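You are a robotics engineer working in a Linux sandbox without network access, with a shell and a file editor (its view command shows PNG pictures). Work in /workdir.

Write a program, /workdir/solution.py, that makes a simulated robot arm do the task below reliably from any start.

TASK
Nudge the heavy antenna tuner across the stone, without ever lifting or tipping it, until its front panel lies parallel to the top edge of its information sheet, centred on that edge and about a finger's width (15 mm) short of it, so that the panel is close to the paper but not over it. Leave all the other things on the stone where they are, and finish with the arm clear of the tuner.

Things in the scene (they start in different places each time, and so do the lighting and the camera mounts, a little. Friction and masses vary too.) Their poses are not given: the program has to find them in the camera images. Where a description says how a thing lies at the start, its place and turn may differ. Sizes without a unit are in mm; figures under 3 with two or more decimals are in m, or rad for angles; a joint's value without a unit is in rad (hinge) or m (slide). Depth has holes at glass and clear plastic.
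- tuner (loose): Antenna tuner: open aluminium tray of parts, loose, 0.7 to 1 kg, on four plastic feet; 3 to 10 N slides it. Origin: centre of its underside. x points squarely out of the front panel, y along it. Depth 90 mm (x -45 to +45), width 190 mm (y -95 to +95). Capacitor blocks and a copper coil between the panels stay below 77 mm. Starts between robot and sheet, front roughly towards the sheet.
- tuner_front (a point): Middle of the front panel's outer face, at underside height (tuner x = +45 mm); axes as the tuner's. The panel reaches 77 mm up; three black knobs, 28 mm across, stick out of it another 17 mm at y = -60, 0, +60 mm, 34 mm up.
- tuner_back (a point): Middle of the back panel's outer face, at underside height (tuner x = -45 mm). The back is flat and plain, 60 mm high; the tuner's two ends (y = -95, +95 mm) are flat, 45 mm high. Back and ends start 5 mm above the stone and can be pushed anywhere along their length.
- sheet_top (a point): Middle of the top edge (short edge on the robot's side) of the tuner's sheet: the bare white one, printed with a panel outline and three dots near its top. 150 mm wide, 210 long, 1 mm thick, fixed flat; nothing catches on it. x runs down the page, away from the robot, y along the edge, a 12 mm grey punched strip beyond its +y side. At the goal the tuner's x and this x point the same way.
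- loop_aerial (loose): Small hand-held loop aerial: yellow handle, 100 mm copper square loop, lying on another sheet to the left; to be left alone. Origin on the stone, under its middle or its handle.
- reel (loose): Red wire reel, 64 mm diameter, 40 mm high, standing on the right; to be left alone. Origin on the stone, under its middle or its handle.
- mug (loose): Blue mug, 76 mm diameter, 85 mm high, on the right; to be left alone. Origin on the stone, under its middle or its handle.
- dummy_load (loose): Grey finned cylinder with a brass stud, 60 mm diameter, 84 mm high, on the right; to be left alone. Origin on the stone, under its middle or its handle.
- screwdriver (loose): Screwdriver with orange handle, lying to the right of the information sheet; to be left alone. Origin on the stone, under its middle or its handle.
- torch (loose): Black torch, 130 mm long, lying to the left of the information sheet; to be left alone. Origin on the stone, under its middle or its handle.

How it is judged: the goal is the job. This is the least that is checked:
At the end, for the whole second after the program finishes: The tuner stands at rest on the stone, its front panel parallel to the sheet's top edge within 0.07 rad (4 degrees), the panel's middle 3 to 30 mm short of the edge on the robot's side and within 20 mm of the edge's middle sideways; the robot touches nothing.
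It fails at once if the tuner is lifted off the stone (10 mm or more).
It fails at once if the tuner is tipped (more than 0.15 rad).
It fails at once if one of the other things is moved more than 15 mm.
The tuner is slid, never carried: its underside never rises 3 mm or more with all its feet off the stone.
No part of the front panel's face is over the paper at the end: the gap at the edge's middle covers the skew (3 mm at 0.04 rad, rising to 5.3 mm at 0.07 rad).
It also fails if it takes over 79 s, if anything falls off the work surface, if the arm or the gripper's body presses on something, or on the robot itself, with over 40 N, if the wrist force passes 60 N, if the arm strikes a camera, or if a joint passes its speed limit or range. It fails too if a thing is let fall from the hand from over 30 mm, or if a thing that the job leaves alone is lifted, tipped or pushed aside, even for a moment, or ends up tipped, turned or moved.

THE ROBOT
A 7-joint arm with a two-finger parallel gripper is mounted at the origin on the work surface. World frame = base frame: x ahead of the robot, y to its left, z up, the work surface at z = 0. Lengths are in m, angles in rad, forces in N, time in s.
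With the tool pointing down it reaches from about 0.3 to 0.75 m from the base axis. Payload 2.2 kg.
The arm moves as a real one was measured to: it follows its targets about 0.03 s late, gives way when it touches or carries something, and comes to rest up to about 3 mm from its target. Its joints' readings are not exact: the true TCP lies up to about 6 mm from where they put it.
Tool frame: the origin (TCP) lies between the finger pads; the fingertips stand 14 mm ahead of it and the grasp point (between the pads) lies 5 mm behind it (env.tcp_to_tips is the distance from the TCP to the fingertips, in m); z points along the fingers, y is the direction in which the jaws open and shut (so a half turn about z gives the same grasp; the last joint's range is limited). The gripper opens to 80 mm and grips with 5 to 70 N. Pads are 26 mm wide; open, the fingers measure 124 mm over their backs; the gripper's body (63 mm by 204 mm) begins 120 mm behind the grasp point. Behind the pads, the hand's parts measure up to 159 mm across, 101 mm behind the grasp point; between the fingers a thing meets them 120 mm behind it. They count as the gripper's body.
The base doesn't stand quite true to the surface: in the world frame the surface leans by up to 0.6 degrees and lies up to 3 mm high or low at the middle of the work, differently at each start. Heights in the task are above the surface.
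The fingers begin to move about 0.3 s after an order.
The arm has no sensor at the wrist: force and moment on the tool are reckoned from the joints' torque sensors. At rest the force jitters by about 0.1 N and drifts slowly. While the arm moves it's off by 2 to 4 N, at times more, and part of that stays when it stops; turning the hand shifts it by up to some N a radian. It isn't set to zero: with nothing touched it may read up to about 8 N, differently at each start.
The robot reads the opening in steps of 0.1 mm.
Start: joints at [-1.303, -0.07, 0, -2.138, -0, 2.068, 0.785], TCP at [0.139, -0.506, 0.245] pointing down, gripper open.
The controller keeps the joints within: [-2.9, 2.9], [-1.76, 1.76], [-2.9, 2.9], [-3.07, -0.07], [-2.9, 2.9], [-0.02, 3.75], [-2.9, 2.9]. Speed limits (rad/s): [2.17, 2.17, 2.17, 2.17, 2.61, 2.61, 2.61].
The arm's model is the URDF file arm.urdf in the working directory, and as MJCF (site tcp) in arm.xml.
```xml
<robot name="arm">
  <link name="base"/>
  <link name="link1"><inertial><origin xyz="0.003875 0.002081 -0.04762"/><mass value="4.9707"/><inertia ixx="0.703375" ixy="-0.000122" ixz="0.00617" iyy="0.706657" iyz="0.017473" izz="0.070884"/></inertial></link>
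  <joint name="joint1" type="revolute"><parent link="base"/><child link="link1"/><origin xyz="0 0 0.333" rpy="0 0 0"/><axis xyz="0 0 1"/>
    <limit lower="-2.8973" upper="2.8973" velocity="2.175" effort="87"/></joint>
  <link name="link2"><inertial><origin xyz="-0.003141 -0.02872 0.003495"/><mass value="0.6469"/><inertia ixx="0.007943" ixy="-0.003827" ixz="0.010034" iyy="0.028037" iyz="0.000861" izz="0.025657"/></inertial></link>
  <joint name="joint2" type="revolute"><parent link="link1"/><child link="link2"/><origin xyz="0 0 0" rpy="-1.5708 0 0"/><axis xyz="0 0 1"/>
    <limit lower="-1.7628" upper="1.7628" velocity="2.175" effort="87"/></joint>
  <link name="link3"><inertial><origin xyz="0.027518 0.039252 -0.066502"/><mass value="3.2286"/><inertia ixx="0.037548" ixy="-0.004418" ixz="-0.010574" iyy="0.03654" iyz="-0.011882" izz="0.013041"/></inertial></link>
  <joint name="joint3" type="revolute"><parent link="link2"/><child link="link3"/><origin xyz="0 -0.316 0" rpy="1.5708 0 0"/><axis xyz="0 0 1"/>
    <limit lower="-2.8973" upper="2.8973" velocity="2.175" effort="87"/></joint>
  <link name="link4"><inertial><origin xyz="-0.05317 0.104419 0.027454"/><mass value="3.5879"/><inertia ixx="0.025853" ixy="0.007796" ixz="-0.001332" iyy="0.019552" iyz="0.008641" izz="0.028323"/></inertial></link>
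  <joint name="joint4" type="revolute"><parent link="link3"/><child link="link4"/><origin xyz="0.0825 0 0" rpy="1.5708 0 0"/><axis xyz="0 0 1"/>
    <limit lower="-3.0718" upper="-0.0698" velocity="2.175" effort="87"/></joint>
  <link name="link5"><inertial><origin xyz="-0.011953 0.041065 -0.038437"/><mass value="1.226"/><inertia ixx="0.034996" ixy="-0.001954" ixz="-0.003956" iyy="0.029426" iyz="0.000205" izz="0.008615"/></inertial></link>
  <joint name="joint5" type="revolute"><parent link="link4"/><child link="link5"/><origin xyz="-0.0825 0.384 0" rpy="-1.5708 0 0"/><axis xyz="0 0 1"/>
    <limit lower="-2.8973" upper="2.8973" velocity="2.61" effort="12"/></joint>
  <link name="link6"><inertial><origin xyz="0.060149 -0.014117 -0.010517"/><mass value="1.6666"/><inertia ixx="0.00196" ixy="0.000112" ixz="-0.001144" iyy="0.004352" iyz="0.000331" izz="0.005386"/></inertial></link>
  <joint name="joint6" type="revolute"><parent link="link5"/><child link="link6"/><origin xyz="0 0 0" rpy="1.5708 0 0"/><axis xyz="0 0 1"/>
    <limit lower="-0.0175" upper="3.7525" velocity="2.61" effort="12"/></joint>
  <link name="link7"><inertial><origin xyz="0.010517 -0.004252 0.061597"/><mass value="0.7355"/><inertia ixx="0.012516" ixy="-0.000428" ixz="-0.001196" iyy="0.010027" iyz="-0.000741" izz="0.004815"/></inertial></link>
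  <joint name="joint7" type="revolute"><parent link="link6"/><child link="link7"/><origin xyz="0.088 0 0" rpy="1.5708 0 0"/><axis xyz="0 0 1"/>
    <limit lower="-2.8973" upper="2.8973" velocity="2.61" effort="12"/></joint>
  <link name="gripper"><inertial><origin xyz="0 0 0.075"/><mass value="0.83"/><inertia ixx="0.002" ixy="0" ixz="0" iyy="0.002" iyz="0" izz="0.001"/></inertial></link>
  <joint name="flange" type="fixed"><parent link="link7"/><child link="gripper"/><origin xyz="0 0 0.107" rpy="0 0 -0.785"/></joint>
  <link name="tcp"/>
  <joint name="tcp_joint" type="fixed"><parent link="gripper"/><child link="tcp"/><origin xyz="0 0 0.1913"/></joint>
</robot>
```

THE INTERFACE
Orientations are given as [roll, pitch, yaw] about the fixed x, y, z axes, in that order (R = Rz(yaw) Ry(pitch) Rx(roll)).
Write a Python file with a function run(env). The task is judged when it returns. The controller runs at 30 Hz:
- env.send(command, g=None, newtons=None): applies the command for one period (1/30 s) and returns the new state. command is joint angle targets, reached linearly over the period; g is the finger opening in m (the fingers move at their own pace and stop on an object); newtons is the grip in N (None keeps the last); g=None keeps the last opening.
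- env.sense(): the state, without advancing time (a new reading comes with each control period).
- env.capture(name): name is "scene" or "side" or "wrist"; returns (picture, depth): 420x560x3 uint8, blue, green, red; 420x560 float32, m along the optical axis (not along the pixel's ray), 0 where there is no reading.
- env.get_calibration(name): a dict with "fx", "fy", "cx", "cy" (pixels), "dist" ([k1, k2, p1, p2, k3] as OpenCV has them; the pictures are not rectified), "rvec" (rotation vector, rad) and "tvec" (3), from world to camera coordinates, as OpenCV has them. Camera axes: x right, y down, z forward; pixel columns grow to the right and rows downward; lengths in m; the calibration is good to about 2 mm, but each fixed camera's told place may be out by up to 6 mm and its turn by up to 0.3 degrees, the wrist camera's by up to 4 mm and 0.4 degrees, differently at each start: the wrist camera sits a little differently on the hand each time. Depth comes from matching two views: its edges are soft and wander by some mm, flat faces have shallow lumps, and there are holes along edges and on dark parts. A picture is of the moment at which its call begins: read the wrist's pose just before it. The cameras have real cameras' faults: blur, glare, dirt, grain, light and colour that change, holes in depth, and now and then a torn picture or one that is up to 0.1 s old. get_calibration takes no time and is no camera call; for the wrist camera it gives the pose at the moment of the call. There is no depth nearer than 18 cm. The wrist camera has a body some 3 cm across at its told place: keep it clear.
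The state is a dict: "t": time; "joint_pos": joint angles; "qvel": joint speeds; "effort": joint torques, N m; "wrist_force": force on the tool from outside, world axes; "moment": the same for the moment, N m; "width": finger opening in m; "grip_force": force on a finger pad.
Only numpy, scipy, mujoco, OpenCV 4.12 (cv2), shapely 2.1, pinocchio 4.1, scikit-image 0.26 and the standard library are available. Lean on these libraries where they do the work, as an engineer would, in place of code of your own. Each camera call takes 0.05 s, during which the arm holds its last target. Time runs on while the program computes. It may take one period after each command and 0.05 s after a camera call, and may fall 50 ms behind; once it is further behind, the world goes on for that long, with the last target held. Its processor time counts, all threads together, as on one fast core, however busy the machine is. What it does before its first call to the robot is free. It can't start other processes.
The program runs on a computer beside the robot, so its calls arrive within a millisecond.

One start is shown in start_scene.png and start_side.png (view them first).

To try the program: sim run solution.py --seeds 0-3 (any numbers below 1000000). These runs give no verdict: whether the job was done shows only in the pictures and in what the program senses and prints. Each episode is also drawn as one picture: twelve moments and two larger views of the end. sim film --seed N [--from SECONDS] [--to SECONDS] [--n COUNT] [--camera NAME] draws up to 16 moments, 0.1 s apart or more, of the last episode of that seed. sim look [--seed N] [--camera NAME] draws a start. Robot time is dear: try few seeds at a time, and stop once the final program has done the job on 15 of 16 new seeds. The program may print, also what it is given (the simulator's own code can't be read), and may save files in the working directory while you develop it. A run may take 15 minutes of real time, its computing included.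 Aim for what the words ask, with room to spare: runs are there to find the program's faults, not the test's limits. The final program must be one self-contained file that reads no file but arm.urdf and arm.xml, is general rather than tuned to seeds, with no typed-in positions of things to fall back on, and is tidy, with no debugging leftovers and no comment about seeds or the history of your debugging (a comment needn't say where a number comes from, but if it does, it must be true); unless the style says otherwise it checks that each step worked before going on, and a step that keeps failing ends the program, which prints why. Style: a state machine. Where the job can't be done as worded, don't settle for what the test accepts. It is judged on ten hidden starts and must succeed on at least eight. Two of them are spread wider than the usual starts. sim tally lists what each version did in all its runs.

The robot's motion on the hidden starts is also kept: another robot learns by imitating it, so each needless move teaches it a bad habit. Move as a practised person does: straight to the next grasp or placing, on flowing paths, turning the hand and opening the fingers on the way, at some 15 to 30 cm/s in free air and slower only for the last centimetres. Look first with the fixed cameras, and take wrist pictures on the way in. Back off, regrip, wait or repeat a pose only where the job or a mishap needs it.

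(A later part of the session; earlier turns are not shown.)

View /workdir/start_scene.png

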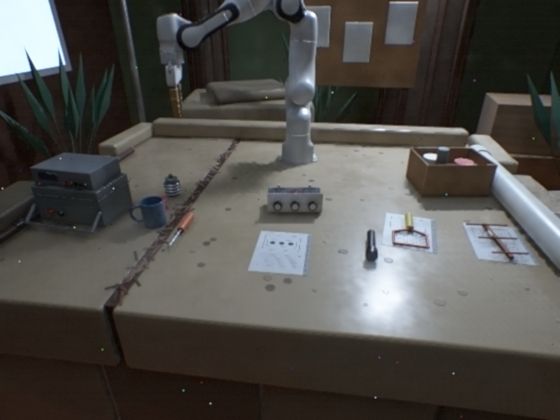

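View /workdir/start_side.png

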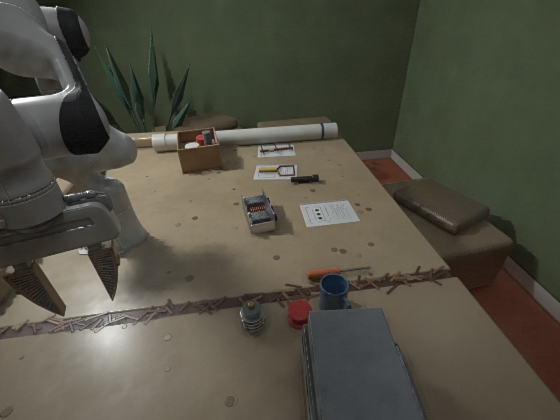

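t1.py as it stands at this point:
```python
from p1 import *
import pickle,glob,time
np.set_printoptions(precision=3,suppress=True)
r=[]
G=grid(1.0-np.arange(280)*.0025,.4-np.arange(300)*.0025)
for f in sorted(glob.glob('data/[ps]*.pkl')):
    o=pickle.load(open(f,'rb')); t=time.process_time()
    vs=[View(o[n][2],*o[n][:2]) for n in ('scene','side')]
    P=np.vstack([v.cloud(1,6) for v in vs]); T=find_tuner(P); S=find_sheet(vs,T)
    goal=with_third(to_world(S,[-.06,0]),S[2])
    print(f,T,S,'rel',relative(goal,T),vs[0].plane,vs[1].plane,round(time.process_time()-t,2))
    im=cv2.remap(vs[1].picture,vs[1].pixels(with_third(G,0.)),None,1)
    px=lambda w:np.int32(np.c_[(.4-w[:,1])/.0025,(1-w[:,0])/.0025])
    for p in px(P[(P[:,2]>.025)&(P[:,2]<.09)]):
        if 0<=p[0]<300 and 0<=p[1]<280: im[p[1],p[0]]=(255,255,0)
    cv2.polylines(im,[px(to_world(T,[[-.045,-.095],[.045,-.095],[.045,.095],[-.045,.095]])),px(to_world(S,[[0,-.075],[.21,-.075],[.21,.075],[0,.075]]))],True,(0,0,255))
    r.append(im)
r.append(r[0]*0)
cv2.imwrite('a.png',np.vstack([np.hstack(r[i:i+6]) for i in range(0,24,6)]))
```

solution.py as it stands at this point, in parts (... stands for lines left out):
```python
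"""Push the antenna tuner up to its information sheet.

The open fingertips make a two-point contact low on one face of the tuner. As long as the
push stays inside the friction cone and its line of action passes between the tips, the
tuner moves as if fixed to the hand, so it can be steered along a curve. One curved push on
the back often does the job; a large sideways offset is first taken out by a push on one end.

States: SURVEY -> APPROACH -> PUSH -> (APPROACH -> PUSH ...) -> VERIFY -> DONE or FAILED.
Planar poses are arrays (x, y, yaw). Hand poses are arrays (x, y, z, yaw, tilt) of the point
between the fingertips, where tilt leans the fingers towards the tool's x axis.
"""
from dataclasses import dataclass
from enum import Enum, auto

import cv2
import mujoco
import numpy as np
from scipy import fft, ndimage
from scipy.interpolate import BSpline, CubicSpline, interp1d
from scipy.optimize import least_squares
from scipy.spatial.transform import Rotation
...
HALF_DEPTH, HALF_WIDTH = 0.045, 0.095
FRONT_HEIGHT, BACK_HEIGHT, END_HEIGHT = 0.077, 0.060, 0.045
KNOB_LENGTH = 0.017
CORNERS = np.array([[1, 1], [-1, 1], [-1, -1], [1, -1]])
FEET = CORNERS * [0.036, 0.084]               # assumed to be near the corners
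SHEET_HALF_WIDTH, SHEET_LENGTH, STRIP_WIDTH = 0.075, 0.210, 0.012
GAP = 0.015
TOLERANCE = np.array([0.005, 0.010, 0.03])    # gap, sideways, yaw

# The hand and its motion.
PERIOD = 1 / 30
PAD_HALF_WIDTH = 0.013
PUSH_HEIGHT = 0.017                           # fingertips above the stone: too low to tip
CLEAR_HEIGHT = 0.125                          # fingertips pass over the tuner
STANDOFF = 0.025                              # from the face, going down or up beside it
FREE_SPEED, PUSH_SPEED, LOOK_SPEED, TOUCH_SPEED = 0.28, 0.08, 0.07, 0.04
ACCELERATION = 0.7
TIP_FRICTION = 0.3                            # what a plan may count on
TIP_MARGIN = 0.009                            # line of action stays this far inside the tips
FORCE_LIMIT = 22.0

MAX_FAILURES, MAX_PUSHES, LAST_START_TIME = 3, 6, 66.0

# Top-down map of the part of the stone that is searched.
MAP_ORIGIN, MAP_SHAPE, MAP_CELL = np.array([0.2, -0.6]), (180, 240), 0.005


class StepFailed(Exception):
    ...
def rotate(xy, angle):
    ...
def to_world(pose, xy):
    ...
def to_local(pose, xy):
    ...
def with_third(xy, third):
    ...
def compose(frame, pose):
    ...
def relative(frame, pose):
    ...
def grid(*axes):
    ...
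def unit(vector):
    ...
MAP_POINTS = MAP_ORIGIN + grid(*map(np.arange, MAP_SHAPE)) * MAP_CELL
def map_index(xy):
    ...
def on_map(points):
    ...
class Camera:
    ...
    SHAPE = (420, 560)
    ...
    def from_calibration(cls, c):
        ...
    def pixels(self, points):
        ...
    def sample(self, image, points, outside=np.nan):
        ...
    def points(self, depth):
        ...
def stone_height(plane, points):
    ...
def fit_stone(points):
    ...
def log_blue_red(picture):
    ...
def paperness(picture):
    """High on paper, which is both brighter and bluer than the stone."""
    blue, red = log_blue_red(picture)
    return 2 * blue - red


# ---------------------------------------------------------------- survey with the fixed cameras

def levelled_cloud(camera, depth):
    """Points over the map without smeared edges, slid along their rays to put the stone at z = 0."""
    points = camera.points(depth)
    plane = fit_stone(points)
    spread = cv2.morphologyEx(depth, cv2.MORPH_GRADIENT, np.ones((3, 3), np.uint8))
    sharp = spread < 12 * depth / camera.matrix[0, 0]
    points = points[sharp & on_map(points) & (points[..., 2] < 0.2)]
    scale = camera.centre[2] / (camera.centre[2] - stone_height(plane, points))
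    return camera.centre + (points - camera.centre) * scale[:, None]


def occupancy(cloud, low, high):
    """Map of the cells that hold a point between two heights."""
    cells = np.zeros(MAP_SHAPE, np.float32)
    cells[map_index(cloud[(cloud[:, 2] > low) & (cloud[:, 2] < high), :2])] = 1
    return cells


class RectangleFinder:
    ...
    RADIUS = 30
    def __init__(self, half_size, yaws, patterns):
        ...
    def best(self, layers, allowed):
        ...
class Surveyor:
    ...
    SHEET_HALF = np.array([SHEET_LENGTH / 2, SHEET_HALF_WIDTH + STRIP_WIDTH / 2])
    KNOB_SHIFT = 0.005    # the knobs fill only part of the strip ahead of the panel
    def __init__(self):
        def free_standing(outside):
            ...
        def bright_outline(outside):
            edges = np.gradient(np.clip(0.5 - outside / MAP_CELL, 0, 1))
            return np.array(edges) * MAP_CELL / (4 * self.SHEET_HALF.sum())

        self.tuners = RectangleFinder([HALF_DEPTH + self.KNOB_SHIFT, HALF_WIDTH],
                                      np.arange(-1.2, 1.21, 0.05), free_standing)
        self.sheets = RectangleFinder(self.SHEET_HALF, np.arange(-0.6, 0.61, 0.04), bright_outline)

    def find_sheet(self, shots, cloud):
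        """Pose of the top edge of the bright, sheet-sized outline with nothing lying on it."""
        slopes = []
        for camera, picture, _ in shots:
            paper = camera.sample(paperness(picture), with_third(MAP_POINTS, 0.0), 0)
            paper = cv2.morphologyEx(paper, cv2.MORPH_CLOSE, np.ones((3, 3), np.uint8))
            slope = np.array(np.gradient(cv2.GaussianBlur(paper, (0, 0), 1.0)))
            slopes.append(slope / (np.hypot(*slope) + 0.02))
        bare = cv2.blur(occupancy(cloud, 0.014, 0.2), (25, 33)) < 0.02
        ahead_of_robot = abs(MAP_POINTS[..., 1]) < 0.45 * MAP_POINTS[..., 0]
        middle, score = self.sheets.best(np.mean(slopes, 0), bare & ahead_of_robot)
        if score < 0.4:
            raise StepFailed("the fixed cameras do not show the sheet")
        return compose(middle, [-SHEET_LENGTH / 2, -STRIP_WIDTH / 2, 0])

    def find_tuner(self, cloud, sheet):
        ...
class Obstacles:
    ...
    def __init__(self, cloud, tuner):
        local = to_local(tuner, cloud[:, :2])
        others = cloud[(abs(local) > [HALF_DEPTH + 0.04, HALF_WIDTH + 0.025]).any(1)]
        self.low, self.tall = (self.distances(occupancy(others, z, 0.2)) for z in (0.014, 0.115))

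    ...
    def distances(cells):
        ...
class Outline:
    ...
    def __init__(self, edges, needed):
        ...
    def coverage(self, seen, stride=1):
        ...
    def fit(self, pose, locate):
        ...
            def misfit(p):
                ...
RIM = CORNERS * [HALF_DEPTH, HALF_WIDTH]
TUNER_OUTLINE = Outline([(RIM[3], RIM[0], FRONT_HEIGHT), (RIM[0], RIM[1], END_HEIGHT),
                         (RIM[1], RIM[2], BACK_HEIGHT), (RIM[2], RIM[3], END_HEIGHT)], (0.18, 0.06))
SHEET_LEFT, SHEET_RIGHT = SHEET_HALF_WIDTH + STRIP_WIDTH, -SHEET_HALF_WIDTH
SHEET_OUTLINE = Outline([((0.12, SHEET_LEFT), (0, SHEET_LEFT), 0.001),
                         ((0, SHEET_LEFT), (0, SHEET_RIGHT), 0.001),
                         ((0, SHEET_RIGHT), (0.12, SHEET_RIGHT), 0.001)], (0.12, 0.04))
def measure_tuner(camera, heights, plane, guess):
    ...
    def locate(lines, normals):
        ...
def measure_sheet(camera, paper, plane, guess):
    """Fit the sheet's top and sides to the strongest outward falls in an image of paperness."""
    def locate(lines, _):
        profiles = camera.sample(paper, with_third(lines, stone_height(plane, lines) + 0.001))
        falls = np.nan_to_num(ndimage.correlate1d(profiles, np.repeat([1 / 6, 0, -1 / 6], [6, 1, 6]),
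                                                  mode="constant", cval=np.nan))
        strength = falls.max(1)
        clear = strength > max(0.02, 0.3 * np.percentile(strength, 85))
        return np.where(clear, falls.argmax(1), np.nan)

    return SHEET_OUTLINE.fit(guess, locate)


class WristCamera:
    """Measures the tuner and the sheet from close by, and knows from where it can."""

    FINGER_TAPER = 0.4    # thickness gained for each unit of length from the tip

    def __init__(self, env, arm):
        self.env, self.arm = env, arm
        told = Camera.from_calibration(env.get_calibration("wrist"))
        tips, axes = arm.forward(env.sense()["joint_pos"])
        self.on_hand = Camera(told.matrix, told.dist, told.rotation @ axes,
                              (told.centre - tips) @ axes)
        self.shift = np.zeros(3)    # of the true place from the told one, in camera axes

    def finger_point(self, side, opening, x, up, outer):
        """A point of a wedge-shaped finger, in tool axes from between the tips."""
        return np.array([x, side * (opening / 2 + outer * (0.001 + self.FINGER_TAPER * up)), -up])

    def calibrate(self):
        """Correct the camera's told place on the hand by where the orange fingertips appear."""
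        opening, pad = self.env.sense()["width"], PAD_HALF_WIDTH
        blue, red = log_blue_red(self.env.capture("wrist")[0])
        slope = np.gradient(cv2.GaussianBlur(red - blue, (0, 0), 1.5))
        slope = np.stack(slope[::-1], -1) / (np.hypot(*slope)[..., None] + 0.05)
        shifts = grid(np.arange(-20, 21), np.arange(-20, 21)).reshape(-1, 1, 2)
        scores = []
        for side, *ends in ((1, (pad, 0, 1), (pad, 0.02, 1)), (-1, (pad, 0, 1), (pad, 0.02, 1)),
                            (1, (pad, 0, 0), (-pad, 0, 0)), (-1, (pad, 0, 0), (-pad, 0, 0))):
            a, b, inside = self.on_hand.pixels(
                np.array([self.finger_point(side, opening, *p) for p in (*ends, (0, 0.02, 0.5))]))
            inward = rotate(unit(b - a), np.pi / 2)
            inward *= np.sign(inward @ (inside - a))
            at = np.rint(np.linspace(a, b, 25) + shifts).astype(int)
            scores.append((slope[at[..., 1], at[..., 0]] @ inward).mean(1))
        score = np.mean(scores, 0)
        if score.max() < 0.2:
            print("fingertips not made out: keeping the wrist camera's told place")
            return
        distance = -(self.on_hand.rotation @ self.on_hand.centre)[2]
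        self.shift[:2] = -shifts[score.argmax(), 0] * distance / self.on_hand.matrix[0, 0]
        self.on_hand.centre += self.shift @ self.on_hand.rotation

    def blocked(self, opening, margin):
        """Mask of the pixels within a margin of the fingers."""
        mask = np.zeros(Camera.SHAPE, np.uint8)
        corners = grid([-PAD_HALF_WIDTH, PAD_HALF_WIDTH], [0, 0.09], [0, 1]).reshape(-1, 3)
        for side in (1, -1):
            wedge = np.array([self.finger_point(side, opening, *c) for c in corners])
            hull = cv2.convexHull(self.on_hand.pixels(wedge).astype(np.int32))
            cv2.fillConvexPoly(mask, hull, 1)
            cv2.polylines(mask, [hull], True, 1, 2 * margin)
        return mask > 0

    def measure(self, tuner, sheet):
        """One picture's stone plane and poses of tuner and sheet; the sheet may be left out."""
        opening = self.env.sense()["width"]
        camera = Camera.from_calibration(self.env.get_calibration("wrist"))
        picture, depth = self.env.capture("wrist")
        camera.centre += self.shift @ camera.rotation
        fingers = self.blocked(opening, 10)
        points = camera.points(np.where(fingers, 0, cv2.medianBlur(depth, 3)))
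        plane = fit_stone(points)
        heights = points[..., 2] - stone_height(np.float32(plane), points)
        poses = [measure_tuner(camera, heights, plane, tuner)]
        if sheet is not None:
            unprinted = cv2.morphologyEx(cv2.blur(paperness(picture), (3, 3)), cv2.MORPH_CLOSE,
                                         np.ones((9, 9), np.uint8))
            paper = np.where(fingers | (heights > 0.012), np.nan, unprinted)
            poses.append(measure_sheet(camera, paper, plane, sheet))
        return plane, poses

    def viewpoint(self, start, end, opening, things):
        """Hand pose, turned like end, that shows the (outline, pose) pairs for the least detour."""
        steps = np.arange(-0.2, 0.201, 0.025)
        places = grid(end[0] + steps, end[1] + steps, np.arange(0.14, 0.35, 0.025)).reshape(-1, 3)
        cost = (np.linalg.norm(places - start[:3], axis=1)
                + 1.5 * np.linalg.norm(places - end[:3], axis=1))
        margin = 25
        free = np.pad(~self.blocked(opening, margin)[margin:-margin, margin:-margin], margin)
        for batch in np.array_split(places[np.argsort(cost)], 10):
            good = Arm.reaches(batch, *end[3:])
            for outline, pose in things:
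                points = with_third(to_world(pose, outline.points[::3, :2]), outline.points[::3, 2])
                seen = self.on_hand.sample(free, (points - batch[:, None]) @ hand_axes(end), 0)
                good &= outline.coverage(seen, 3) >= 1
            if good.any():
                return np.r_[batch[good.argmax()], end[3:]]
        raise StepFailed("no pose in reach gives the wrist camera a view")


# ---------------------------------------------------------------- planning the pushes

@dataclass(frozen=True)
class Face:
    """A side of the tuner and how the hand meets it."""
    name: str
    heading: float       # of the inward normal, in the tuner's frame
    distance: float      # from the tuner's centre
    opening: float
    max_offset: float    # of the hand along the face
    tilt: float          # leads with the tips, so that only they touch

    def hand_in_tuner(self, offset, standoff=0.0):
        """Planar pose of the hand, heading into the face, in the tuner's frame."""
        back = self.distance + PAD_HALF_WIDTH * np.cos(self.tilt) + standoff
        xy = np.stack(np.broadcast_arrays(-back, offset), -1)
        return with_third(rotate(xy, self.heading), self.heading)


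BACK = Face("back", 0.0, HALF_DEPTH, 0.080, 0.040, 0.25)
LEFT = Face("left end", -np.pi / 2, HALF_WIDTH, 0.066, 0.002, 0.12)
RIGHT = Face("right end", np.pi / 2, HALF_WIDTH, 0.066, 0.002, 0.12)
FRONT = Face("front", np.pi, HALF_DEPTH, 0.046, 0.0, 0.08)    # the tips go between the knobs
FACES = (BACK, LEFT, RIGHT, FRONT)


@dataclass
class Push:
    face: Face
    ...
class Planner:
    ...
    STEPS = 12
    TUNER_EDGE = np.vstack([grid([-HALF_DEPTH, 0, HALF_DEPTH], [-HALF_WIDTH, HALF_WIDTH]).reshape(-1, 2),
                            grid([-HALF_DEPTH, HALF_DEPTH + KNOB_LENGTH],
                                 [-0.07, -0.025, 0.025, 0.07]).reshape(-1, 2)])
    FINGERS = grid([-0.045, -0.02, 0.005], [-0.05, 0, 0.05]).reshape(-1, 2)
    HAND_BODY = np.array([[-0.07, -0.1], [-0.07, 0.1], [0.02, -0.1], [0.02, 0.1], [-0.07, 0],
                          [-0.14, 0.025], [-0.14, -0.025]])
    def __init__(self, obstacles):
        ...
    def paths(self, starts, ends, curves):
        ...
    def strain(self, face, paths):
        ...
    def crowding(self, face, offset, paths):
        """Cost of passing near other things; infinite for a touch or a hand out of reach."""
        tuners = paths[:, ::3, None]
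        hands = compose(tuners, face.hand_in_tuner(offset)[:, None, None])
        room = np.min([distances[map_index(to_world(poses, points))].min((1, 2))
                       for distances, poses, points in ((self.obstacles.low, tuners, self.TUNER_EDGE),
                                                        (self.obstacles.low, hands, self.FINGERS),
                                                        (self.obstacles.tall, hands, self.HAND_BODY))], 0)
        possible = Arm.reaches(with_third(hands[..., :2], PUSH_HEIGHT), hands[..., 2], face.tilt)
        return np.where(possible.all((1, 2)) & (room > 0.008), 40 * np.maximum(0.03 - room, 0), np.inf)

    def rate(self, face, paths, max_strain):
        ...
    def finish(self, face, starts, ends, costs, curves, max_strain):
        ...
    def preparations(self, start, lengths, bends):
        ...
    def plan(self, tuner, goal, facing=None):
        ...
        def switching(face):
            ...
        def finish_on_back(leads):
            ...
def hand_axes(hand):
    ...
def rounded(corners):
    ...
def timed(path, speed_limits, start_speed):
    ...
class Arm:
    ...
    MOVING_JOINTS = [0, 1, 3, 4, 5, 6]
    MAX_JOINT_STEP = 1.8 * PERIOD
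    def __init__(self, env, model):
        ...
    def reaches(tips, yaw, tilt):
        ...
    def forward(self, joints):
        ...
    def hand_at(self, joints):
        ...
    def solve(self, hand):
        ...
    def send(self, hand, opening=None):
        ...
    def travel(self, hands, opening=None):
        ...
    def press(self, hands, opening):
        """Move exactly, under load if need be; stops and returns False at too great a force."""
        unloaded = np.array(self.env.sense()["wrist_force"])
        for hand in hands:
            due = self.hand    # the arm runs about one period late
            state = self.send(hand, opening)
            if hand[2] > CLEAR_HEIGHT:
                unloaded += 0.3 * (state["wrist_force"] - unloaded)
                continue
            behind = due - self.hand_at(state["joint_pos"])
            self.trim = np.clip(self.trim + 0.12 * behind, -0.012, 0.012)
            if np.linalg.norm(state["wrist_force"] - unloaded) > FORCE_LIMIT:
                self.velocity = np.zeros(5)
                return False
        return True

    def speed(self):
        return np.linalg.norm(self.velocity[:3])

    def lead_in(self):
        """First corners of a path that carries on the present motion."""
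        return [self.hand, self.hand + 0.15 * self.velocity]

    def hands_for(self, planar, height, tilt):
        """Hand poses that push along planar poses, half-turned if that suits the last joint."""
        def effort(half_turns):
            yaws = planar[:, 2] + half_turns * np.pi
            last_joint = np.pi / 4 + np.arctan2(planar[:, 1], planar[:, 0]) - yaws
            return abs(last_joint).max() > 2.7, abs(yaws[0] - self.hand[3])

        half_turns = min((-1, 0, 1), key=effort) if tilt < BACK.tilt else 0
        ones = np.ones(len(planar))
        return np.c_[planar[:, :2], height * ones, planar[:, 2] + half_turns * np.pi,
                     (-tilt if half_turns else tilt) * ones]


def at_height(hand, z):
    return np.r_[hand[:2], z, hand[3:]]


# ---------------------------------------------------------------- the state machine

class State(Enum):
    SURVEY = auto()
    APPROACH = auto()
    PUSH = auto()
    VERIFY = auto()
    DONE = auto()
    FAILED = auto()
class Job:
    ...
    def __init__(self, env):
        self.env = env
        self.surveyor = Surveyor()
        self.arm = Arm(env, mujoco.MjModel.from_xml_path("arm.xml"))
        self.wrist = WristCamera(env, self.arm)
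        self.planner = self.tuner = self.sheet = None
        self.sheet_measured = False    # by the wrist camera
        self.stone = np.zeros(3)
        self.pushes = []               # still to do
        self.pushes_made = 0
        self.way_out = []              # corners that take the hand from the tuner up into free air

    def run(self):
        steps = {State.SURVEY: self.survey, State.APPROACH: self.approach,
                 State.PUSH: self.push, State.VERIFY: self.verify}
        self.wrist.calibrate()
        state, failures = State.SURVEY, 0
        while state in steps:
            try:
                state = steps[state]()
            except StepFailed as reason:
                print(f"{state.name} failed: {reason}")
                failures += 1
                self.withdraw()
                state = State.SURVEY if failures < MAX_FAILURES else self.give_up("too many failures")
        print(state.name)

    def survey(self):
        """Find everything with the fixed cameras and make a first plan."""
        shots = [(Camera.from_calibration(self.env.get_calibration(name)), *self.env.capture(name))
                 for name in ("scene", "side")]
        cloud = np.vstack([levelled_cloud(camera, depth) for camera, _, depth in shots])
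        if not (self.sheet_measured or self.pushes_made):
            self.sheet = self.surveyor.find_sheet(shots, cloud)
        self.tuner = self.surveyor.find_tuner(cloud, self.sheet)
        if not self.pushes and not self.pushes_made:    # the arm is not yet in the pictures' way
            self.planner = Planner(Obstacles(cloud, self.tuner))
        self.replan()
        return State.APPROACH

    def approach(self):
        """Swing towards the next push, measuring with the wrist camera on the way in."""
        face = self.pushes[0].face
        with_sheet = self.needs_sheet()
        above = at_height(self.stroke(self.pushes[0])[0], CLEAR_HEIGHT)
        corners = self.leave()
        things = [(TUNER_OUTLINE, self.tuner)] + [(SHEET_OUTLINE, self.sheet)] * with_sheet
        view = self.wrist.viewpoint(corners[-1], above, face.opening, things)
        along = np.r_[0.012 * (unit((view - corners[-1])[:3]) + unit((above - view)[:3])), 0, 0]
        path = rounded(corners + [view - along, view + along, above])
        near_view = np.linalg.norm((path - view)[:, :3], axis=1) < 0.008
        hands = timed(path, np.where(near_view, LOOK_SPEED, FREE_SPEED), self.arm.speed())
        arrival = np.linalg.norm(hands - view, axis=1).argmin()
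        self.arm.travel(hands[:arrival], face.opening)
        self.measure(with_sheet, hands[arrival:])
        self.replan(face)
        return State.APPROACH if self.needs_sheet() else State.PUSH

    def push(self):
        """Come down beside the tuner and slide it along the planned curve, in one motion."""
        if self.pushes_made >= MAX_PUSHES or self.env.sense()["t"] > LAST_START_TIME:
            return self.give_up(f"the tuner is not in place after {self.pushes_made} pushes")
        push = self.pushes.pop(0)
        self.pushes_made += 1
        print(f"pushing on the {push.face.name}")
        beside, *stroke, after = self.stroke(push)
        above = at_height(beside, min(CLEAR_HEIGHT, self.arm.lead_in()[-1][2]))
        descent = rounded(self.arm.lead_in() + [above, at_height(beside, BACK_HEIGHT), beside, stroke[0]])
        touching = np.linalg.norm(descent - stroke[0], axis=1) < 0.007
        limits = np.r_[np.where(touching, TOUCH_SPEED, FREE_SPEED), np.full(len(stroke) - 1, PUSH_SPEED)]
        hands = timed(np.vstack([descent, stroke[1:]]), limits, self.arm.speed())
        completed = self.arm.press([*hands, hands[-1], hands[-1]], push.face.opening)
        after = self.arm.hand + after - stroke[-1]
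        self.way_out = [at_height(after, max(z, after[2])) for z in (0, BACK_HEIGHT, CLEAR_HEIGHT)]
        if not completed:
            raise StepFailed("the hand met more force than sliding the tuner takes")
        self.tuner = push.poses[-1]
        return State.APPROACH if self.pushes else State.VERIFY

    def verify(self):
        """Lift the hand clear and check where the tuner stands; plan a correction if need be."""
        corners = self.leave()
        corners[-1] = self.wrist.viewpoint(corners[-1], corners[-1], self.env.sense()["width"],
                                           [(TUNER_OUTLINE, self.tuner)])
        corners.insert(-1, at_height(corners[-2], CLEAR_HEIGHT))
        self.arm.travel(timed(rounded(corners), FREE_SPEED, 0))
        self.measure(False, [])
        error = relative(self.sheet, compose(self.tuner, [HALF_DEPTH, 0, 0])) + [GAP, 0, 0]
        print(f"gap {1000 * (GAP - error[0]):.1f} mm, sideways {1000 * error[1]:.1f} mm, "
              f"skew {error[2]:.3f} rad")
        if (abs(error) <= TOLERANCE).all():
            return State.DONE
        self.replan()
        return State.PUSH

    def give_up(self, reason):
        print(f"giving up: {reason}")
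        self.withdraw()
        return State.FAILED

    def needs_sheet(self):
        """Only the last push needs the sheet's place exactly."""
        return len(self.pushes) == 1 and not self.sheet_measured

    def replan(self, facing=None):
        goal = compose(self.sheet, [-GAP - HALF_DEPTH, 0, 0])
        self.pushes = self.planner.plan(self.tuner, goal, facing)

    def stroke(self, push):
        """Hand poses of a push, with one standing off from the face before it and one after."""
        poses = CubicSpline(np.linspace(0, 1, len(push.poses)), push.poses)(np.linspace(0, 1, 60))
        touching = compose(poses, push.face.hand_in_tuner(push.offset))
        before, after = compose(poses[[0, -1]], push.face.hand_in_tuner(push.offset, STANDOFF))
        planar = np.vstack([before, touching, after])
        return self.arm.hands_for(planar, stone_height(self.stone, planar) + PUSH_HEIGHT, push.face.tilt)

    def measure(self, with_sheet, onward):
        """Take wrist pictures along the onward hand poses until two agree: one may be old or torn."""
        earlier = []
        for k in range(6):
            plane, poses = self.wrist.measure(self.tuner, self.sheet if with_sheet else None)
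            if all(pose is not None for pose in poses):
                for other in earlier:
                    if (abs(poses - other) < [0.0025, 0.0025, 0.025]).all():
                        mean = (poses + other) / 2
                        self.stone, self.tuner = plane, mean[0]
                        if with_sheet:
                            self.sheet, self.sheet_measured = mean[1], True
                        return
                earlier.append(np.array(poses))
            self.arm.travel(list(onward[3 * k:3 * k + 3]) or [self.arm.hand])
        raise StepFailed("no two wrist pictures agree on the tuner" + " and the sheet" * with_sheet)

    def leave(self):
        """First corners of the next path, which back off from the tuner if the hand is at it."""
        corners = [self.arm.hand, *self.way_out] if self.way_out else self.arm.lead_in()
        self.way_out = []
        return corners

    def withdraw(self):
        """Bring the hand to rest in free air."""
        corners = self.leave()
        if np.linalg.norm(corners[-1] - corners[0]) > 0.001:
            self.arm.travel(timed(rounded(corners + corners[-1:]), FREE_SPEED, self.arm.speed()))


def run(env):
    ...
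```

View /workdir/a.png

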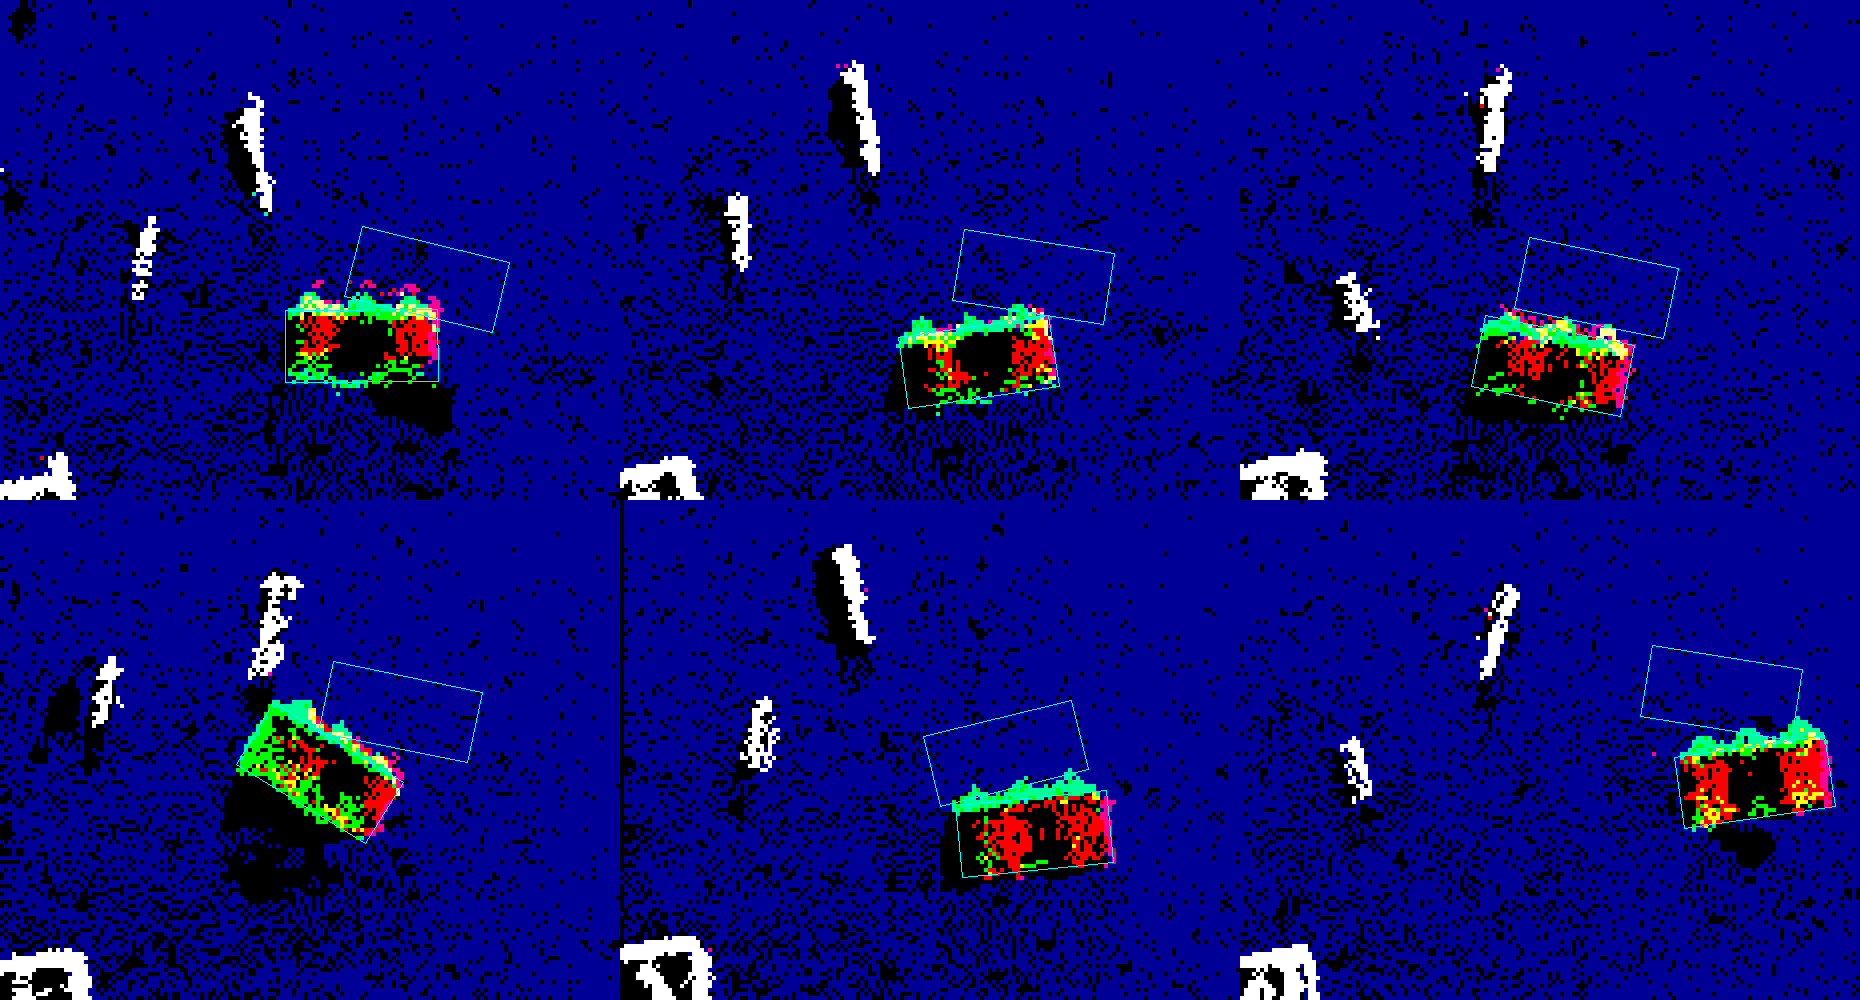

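```bash
cd /workdir; python3 - <<'E'
s=open('solution.py').read()
def R(a,b):
    global s
    assert s.count(a)==1,a
    s=s.replace(a,b)
def B(a,z,b):
    global s
    i=s.index(a); j=s.index(z,i); s=s[:i]+b+s[j:]
B('def levelled_cloud','def occupancy','''def top_down(camera, picture, depth):
    """A fixed camera's map of paperness, and its cloud of (x, y, height above the stone)."""
    points = camera.points(depth)
    plane = fit_stone(points)
    spread = cv2.morphologyEx(depth, cv2.MORPH_GRADIENT, np.ones((3, 3), np.uint8))
    unsmeared = spread < 12 * depth / camera.matrix[0, 0]
    cloud = points[unsmeared & on_map(points) & (points[..., 2] < 0.2)]
    cloud[:, 2] -= stone_height(plane, cloud)
    on_stone = with_third(MAP_POINTS, stone_height(plane, MAP_POINTS))
    return camera.sample(paperness(picture), on_stone, 0), cloud


''')
R('def find_sheet(self, shots, cloud)','def find_sheet(self, papers, cloud)')
B('        for camera, picture, _ in shots:','            paper = cv2.morph','        for paper in papers:\n')
B('        shots = [(Camera','        self.tuner = self.surveyor','''        papers, clouds = zip(*(top_down(Camera.from_calibration(self.env.get_calibration(name)),
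                                        *self.env.capture(name)) for name in ("scene", "side")))
        cloud = np.vstack(clouds)
        if not (self.sheet_measured or self.pushes_made):
            self.sheet = self.surveyor.find_sheet(papers, cloud)
''')
R('''to_local(tuner, cloud[:, :2])
        others = cloud[(abs(local) > [HALF_DEPTH + 0.04, HALF_WIDTH + 0.025]).any(1)]''','''to_local(tuner, cloud[:, :2]) - [KNOB_LENGTH / 2, 0]
        others = cloud[(abs(local) - [HALF_DEPTH + KNOB_LENGTH / 2, HALF_WIDTH]).max(1) > 0.02]''')
# per-face height
R('PUSH_HEIGHT = 0.017                           # fingertips above the stone: too low to tip\n','')
R('STANDOFF = ','LOOK_AHEAD_TILT = 0.45                        # shows the sheet from behind the tuner\nSTANDOFF = ')
R("only they touch\n","only they touch\n    height: float        # of the tips above the stone, too low to tip the tuner\n")
R("0.040, 0.25)","0.040, 0.25, 0.017)"); s=s.replace("0.002, 0.12)","0.002, 0.12, 0.026)"); R("0.0, 0.08)    # the tips go between the knobs","0.0, 0.08, 0.017)    # between the knobs")
R("with_third(hands[..., :2], PUSH_HEIGHT)","with_third(hands[..., :2], face.height)")
R("        return self.arm.hands_for(planar, stone_height(self.stone, planar) + PUSH_HEIGHT, push.face.tilt)","        heights = stone_height(self.stone, planar) + push.face.height\n        return self.arm.hands_for(planar, heights, push.face.tilt, push.face is not BACK)")
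R("def hands_for(self, planar, height, tilt):","def hands_for(self, planar, heights, tilt, may_half_turn):")
B("        half_turns = min(","\n\ndef at_height",'''        half_turns = min((-1, 0, 1), key=effort) if may_half_turn else 0
        return np.c_[planar[:, :2], heights, planar[:, 2] + half_turns * np.pi,
                     np.full(len(planar), -tilt if half_turns else tilt)]
''')
B("    def viewpoint","        raise StepFailed(\"no pose",'''    def viewpoint(self, start, end, opening, margin, tuner, sheet=None):
        """Hand pose, turned like end, that shows the tuner and the sheet for the least detour.

        Enough of each outline must lie margin pixels clear of the fingers and the picture's border.
        """
        steps = np.arange(-0.2, 0.201, 0.025)
        places = grid(end[0] + steps, end[1] + steps, np.arange(0.14, 0.35, 0.025)).reshape(-1, 3)
        cost = (np.linalg.norm(places - start[:3], axis=1)
                + 1.5 * np.linalg.norm(places - end[:3], axis=1))
        free = np.pad(~self.blocked(opening, margin)[margin:-margin, margin:-margin], margin)
        axes = hand_axes(end)

        def in_picture(outline, pose, tips):
            points = with_third(to_world(pose, outline.points[::3, :2]), outline.points[::3, 2])
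            return points, self.on_hand.sample(free, (points - tips[:, None]) @ axes, 0)

        for batch in np.array_split(places[np.argsort(cost)], 10):
            _, seen = in_picture(TUNER_OUTLINE, tuner, batch)
            good = Arm.reaches(batch, *end[3:]) & (TUNER_OUTLINE.coverage(seen, 3) >= 1)
            if sheet is not None:
                points, seen = in_picture(SHEET_OUTLINE, sheet, batch)
                rays = batch[:, None] + axes @ self.on_hand.centre - points
                passing = to_local(tuner, (points + rays * FRONT_HEIGHT / rays[..., 2:])[..., :2])
                unhidden = (abs(passing) > [HALF_DEPTH + KNOB_LENGTH, HALF_WIDTH]).any(-1)
                good &= SHEET_OUTLINE.coverage(seen * unhidden, 3) >= 1
            if good.any():
                return np.r_[batch[good.argmax()], end[3:]]
''')
B("        with_sheet = self.needs_sheet()\n","        along =",'''        sheet = self.sheet if self.needs_sheet() else None
        above = at_height(self.stroke(self.pushes[0])[0], CLEAR_HEIGHT)
        looking = np.r_[above[:4], LOOK_AHEAD_TILT if face is BACK else above[4]]
        corners = self.leave()
        view = self.wrist.viewpoint(corners[-1], looking, face.opening, self.view_margin(),
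                                    self.tuner, sheet)
''')
R("self.measure(with_sheet, hands","self.measure(sheet, hands")
R("[(TUNER_OUTLINE, self.tuner)])","self.view_margin(), self.tuner)")
R("self.measure(False, [])","self.measure(None, [])")
R("def measure(self, with_sheet, onward)","def measure(self, sheet, onward)")
R("self.sheet if with_sheet else None","sheet"); R("if with_sheet:","if sheet is not None:")
R('''raise StepFailed("no two wrist pictures agree on the tuner" + " and the sheet" * with_sheet)''','''sought = "the tuner" if sheet is None else "the tuner and the sheet"
        raise StepFailed(f"no two wrist pictures agree on {sought}")''')
R("    def replan(",'''    def view_margin(self):
        """In pixels; it grows with each failure, so that a new try looks from a new place."""
        return 25 + 20 * self.failures

    def replan(''')
R("        self.pushes_made = 0\n","        self.pushes_made = self.failures = 0\n")
B("        state, failures = State","        print(state.name)",'''        state = State.SURVEY
        while state in steps:
            try:
                state = steps[state]()
            except StepFailed as reason:
                print(f"{state.name} failed: {reason}")
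                state = State.RECOVER
''')
R("State.PUSH: self.push, State.VERIFY: self.verify}","State.PUSH: self.push, State.VERIFY: self.verify, State.RECOVER: self.recover}")
R("    def give_up(",'''    def recover(self):
        """After a failed step, get clear and start again from a fresh survey."""
        self.failures += 1
        if self.failures >= MAX_FAILURES:
            return self.give_up(f"{self.failures} steps have failed")
        self.withdraw()
        return State.SURVEY

    def give_up(''')
R("= 3, 6, 66.0","= 4, 6, 62.0")
R("DONE or FAILED.\n","DONE.\nA failed step leads through RECOVER to a new SURVEY, or in the end to FAILED.\n")
# the way out is only needed while the hand is still down
B("    def leave(","    def withdraw",'''    def leave(self):
        """First corners of the next path, which back off from the tuner if the hand is at it."""
        if self.arm.hand[2] < CLEAR_HEIGHT - 0.01:
            return [self.arm.hand, *self.way_out]
        return self.arm.lead_in()

''')
R('''            behind = due - self.hand_at(state["joint_pos"])
            self.trim = np.clip(self.trim + 0.12 * behind, -0.012, 0.012)
''','''            if self.speed() < 1.2 * PUSH_SPEED:
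                behind = due - self.hand_at(state["joint_pos"])
                self.trim = np.clip(self.trim + 0.08 * behind, -0.012, 0.012)
''')
R("touching = np.linalg.norm(descent - stroke[0], axis=1) < 0.007\n        limits = np.r_[np.where(touching, TOUCH_SPEED, FREE_SPEED), np.full(len(stroke) - 1, PUSH_SPEED)]",
"to_go = np.linalg.norm(descent - stroke[0], axis=1)\n        limits = np.r_[np.interp(to_go, [0.005, 0.11], [TOUCH_SPEED, FREE_SPEED]),\n                       np.full(len(stroke) - 1, PUSH_SPEED)]")
open('solution.py','w').write(s)
E
cat > t5.py <<'E'
from solution import *
import pickle,glob,time,collections,io,contextlib
np.set_printoptions(precision=3,suppress=True,linewidth=200)
sv=Surveyor(); ob=RectangleFinder.best
def best(self,l,a):
    p,s=ob(self,l,a); print('%.2f'%s,end=' '); return p,s
RectangleFinder.best=best
tr={'p481':([0.47,0.0853,0.145],[0.631,0.1349,0.2233]),'s009':([0.523,-0.059,0.5104],[0.6783,-0.1043,0.1332]),'s005':([0.512,0.146,-0.52],[0.6946,0.1451,-0.1145]),'p707':([.4877,.1437,-.038],[.610,.0457,-.247])}
for f in sorted(glob.glob('data/[ps]*.pkl')):
    o=pickle.load(open(f,'rb'))
    pp,cs=zip(*[top_down(Camera.from_calibration(o[n][2]),*o[n][:2]) for n in ('scene','side')])
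    cl=np.vstack(cs); S=sv.find_sheet(pp,cl); T=sv.find_tuner(cl,S)
    pl=Planner(Obstacles(cl,T)); g=compose(S,[-.06,0,0]); P=pl.plan(T,g)
    print(f[5:9],[p.face.name for p in P],'room %.3f'%pl.obstacles.low[map_index(to_world(T,pl.TUNER_EDGE))].min(),(np.array([T,S])-tr[f[5:9]]).ravel() if f[5:9] in tr else '')
# kinematic dry run of the state machine with perfect sensing over a wide spread
import solution; solution.Surveyor=lambda:None
w=pickle.load(open('data/p481079.pkl','rb'))['wrist']; rng=np.random.default_rng(0); C=collections.Counter()
class Env:
    tcp_to_tips=.014
    def __init__(s): s.st=dict(w[3]); s.Q=[]
    def sense(s): return s.st
    def get_calibration(s,n): return w[2]
    def capture(s,n): return w[:2]
    def send(s,q,g=None):
        s.st=dict(s.st,joint_pos=q,t=s.st['t']+1/30,width=g or s.st['width']); s.Q.append(q); s.err=max(s.err,abs(job.arm.hand_at(q)-job.arm.hand-job.arm.trim).max()); return s.st
for i in range(250):
    S=rng.uniform([.57,-.18,-.33],[.75,.18,.33]); rel=rng.uniform([-.15,-.12,-.65],[-.045,.12,.65]); T=compose(compose(S,[-.06,0,0]),rel)
    e=Env(); e.err=0; job=Job(e)
    def survey():
        if job.tuner is None: job.tuner,job.sheet=T,S
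        job.planner=Planner(Obstacles(np.array([[1,.5,.15],[1.005,.5,.15],[1,.505,.15]]),T)); job.replan(); return State.APPROACH
    job.survey=survey; job.wrist.measure=lambda t,s:(np.zeros(3),[t] if s is None else [t,s])
    b=io.StringIO()
    with contextlib.redirect_stdout(b): job.run()
    L=[l.replace('pushing on the ','') for l in b.getvalue().split('\n') if l and l[:3]!='gap']; C[tuple(L)]+=1
    if L[-1]!='DONE' or e.err>.002: print(S,rel,L,e.err,abs(np.diff(e.Q,axis=0)).max(0)*30 if e.Q else '',np.min(e.Q,0)[3] if e.Q else '')
for k,v in C.items(): print(v,k)
E
OMP_NUM_THREADS=1 OPENBLAS_NUM_THREADS=1 python3 t5.py
```

```text
0.85 0.55 p481 ['back'] room 0.227 [ 0.005 -0.001  0.005  0.008 -0.001  0.017]
0.82 0.54 p707 ['left end', 'back'] room 0.119 [-0.003 -0.004  0.038 -0.003  0.003  0.007]
0.83 0.63 p905 ['back'] room 0.212 
0.86 0.60 s003 ['back'] room 0.089 
0.84 0.62 s004 ['back'] room 0.189 
0.73 0.63 s005 ['back'] room 0.135 [-0.001  0.001  0.02   0.     0.007 -0.005]
0.84 0.67 s006 ['back'] room 0.142 
0.84 0.44 s007 ['left end', 'back'] room 0.186 
0.81 0.65 s008 ['back'] room 0.158 
0.73 0.65 s009 ['left end', 'back'] room 0.190 [-0.002  0.002 -0.01  -0.001  0.002  0.027]
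0.82 0.47 s010 ['back'] room 0.166 
0.64 0.66 s011 ['back'] room 0.108 
0.83 0.74 s012 ['right end', 'back'] room 0.206 
0.77 0.64 s013 ['back'] room 0.110 
0.66 0.57 s014 ['back'] room 0.119 
0.83 0.70 s015 ['right end', 'back'] room 0.186 
0.82 0.51 s016 ['right end', 'back'] room 0.184 
0.85 0.67 s017 ['back'] room 0.182 
0.65 0.63 s018 ['back'] room 0.215 
0.80 0.47 s019 ['back'] room 0.127 
0.86 0.54 s020 ['back'] room 0.067 
0.82 0.62 s021 ['back', 'back'] room 0.036 
0.86 0.58 s022 ['left end', 'back'] room 0.237 
Traceback (most recent call last):
  File "/workdir/t5.py", line 34, in <module>
    with contextlib.redirect_stdout(b): job.run()
                                        ~~~~~~~^^
  File "/workdir/solution.py", line 797, in run
    State.PUSH: self.push, State.VERIFY: self.verify, State.RECOVER: self.recover}
                                                      ^^^^^^^^^^^^^
AttributeError: type object 'State' has no attribute 'RECOVER'
```

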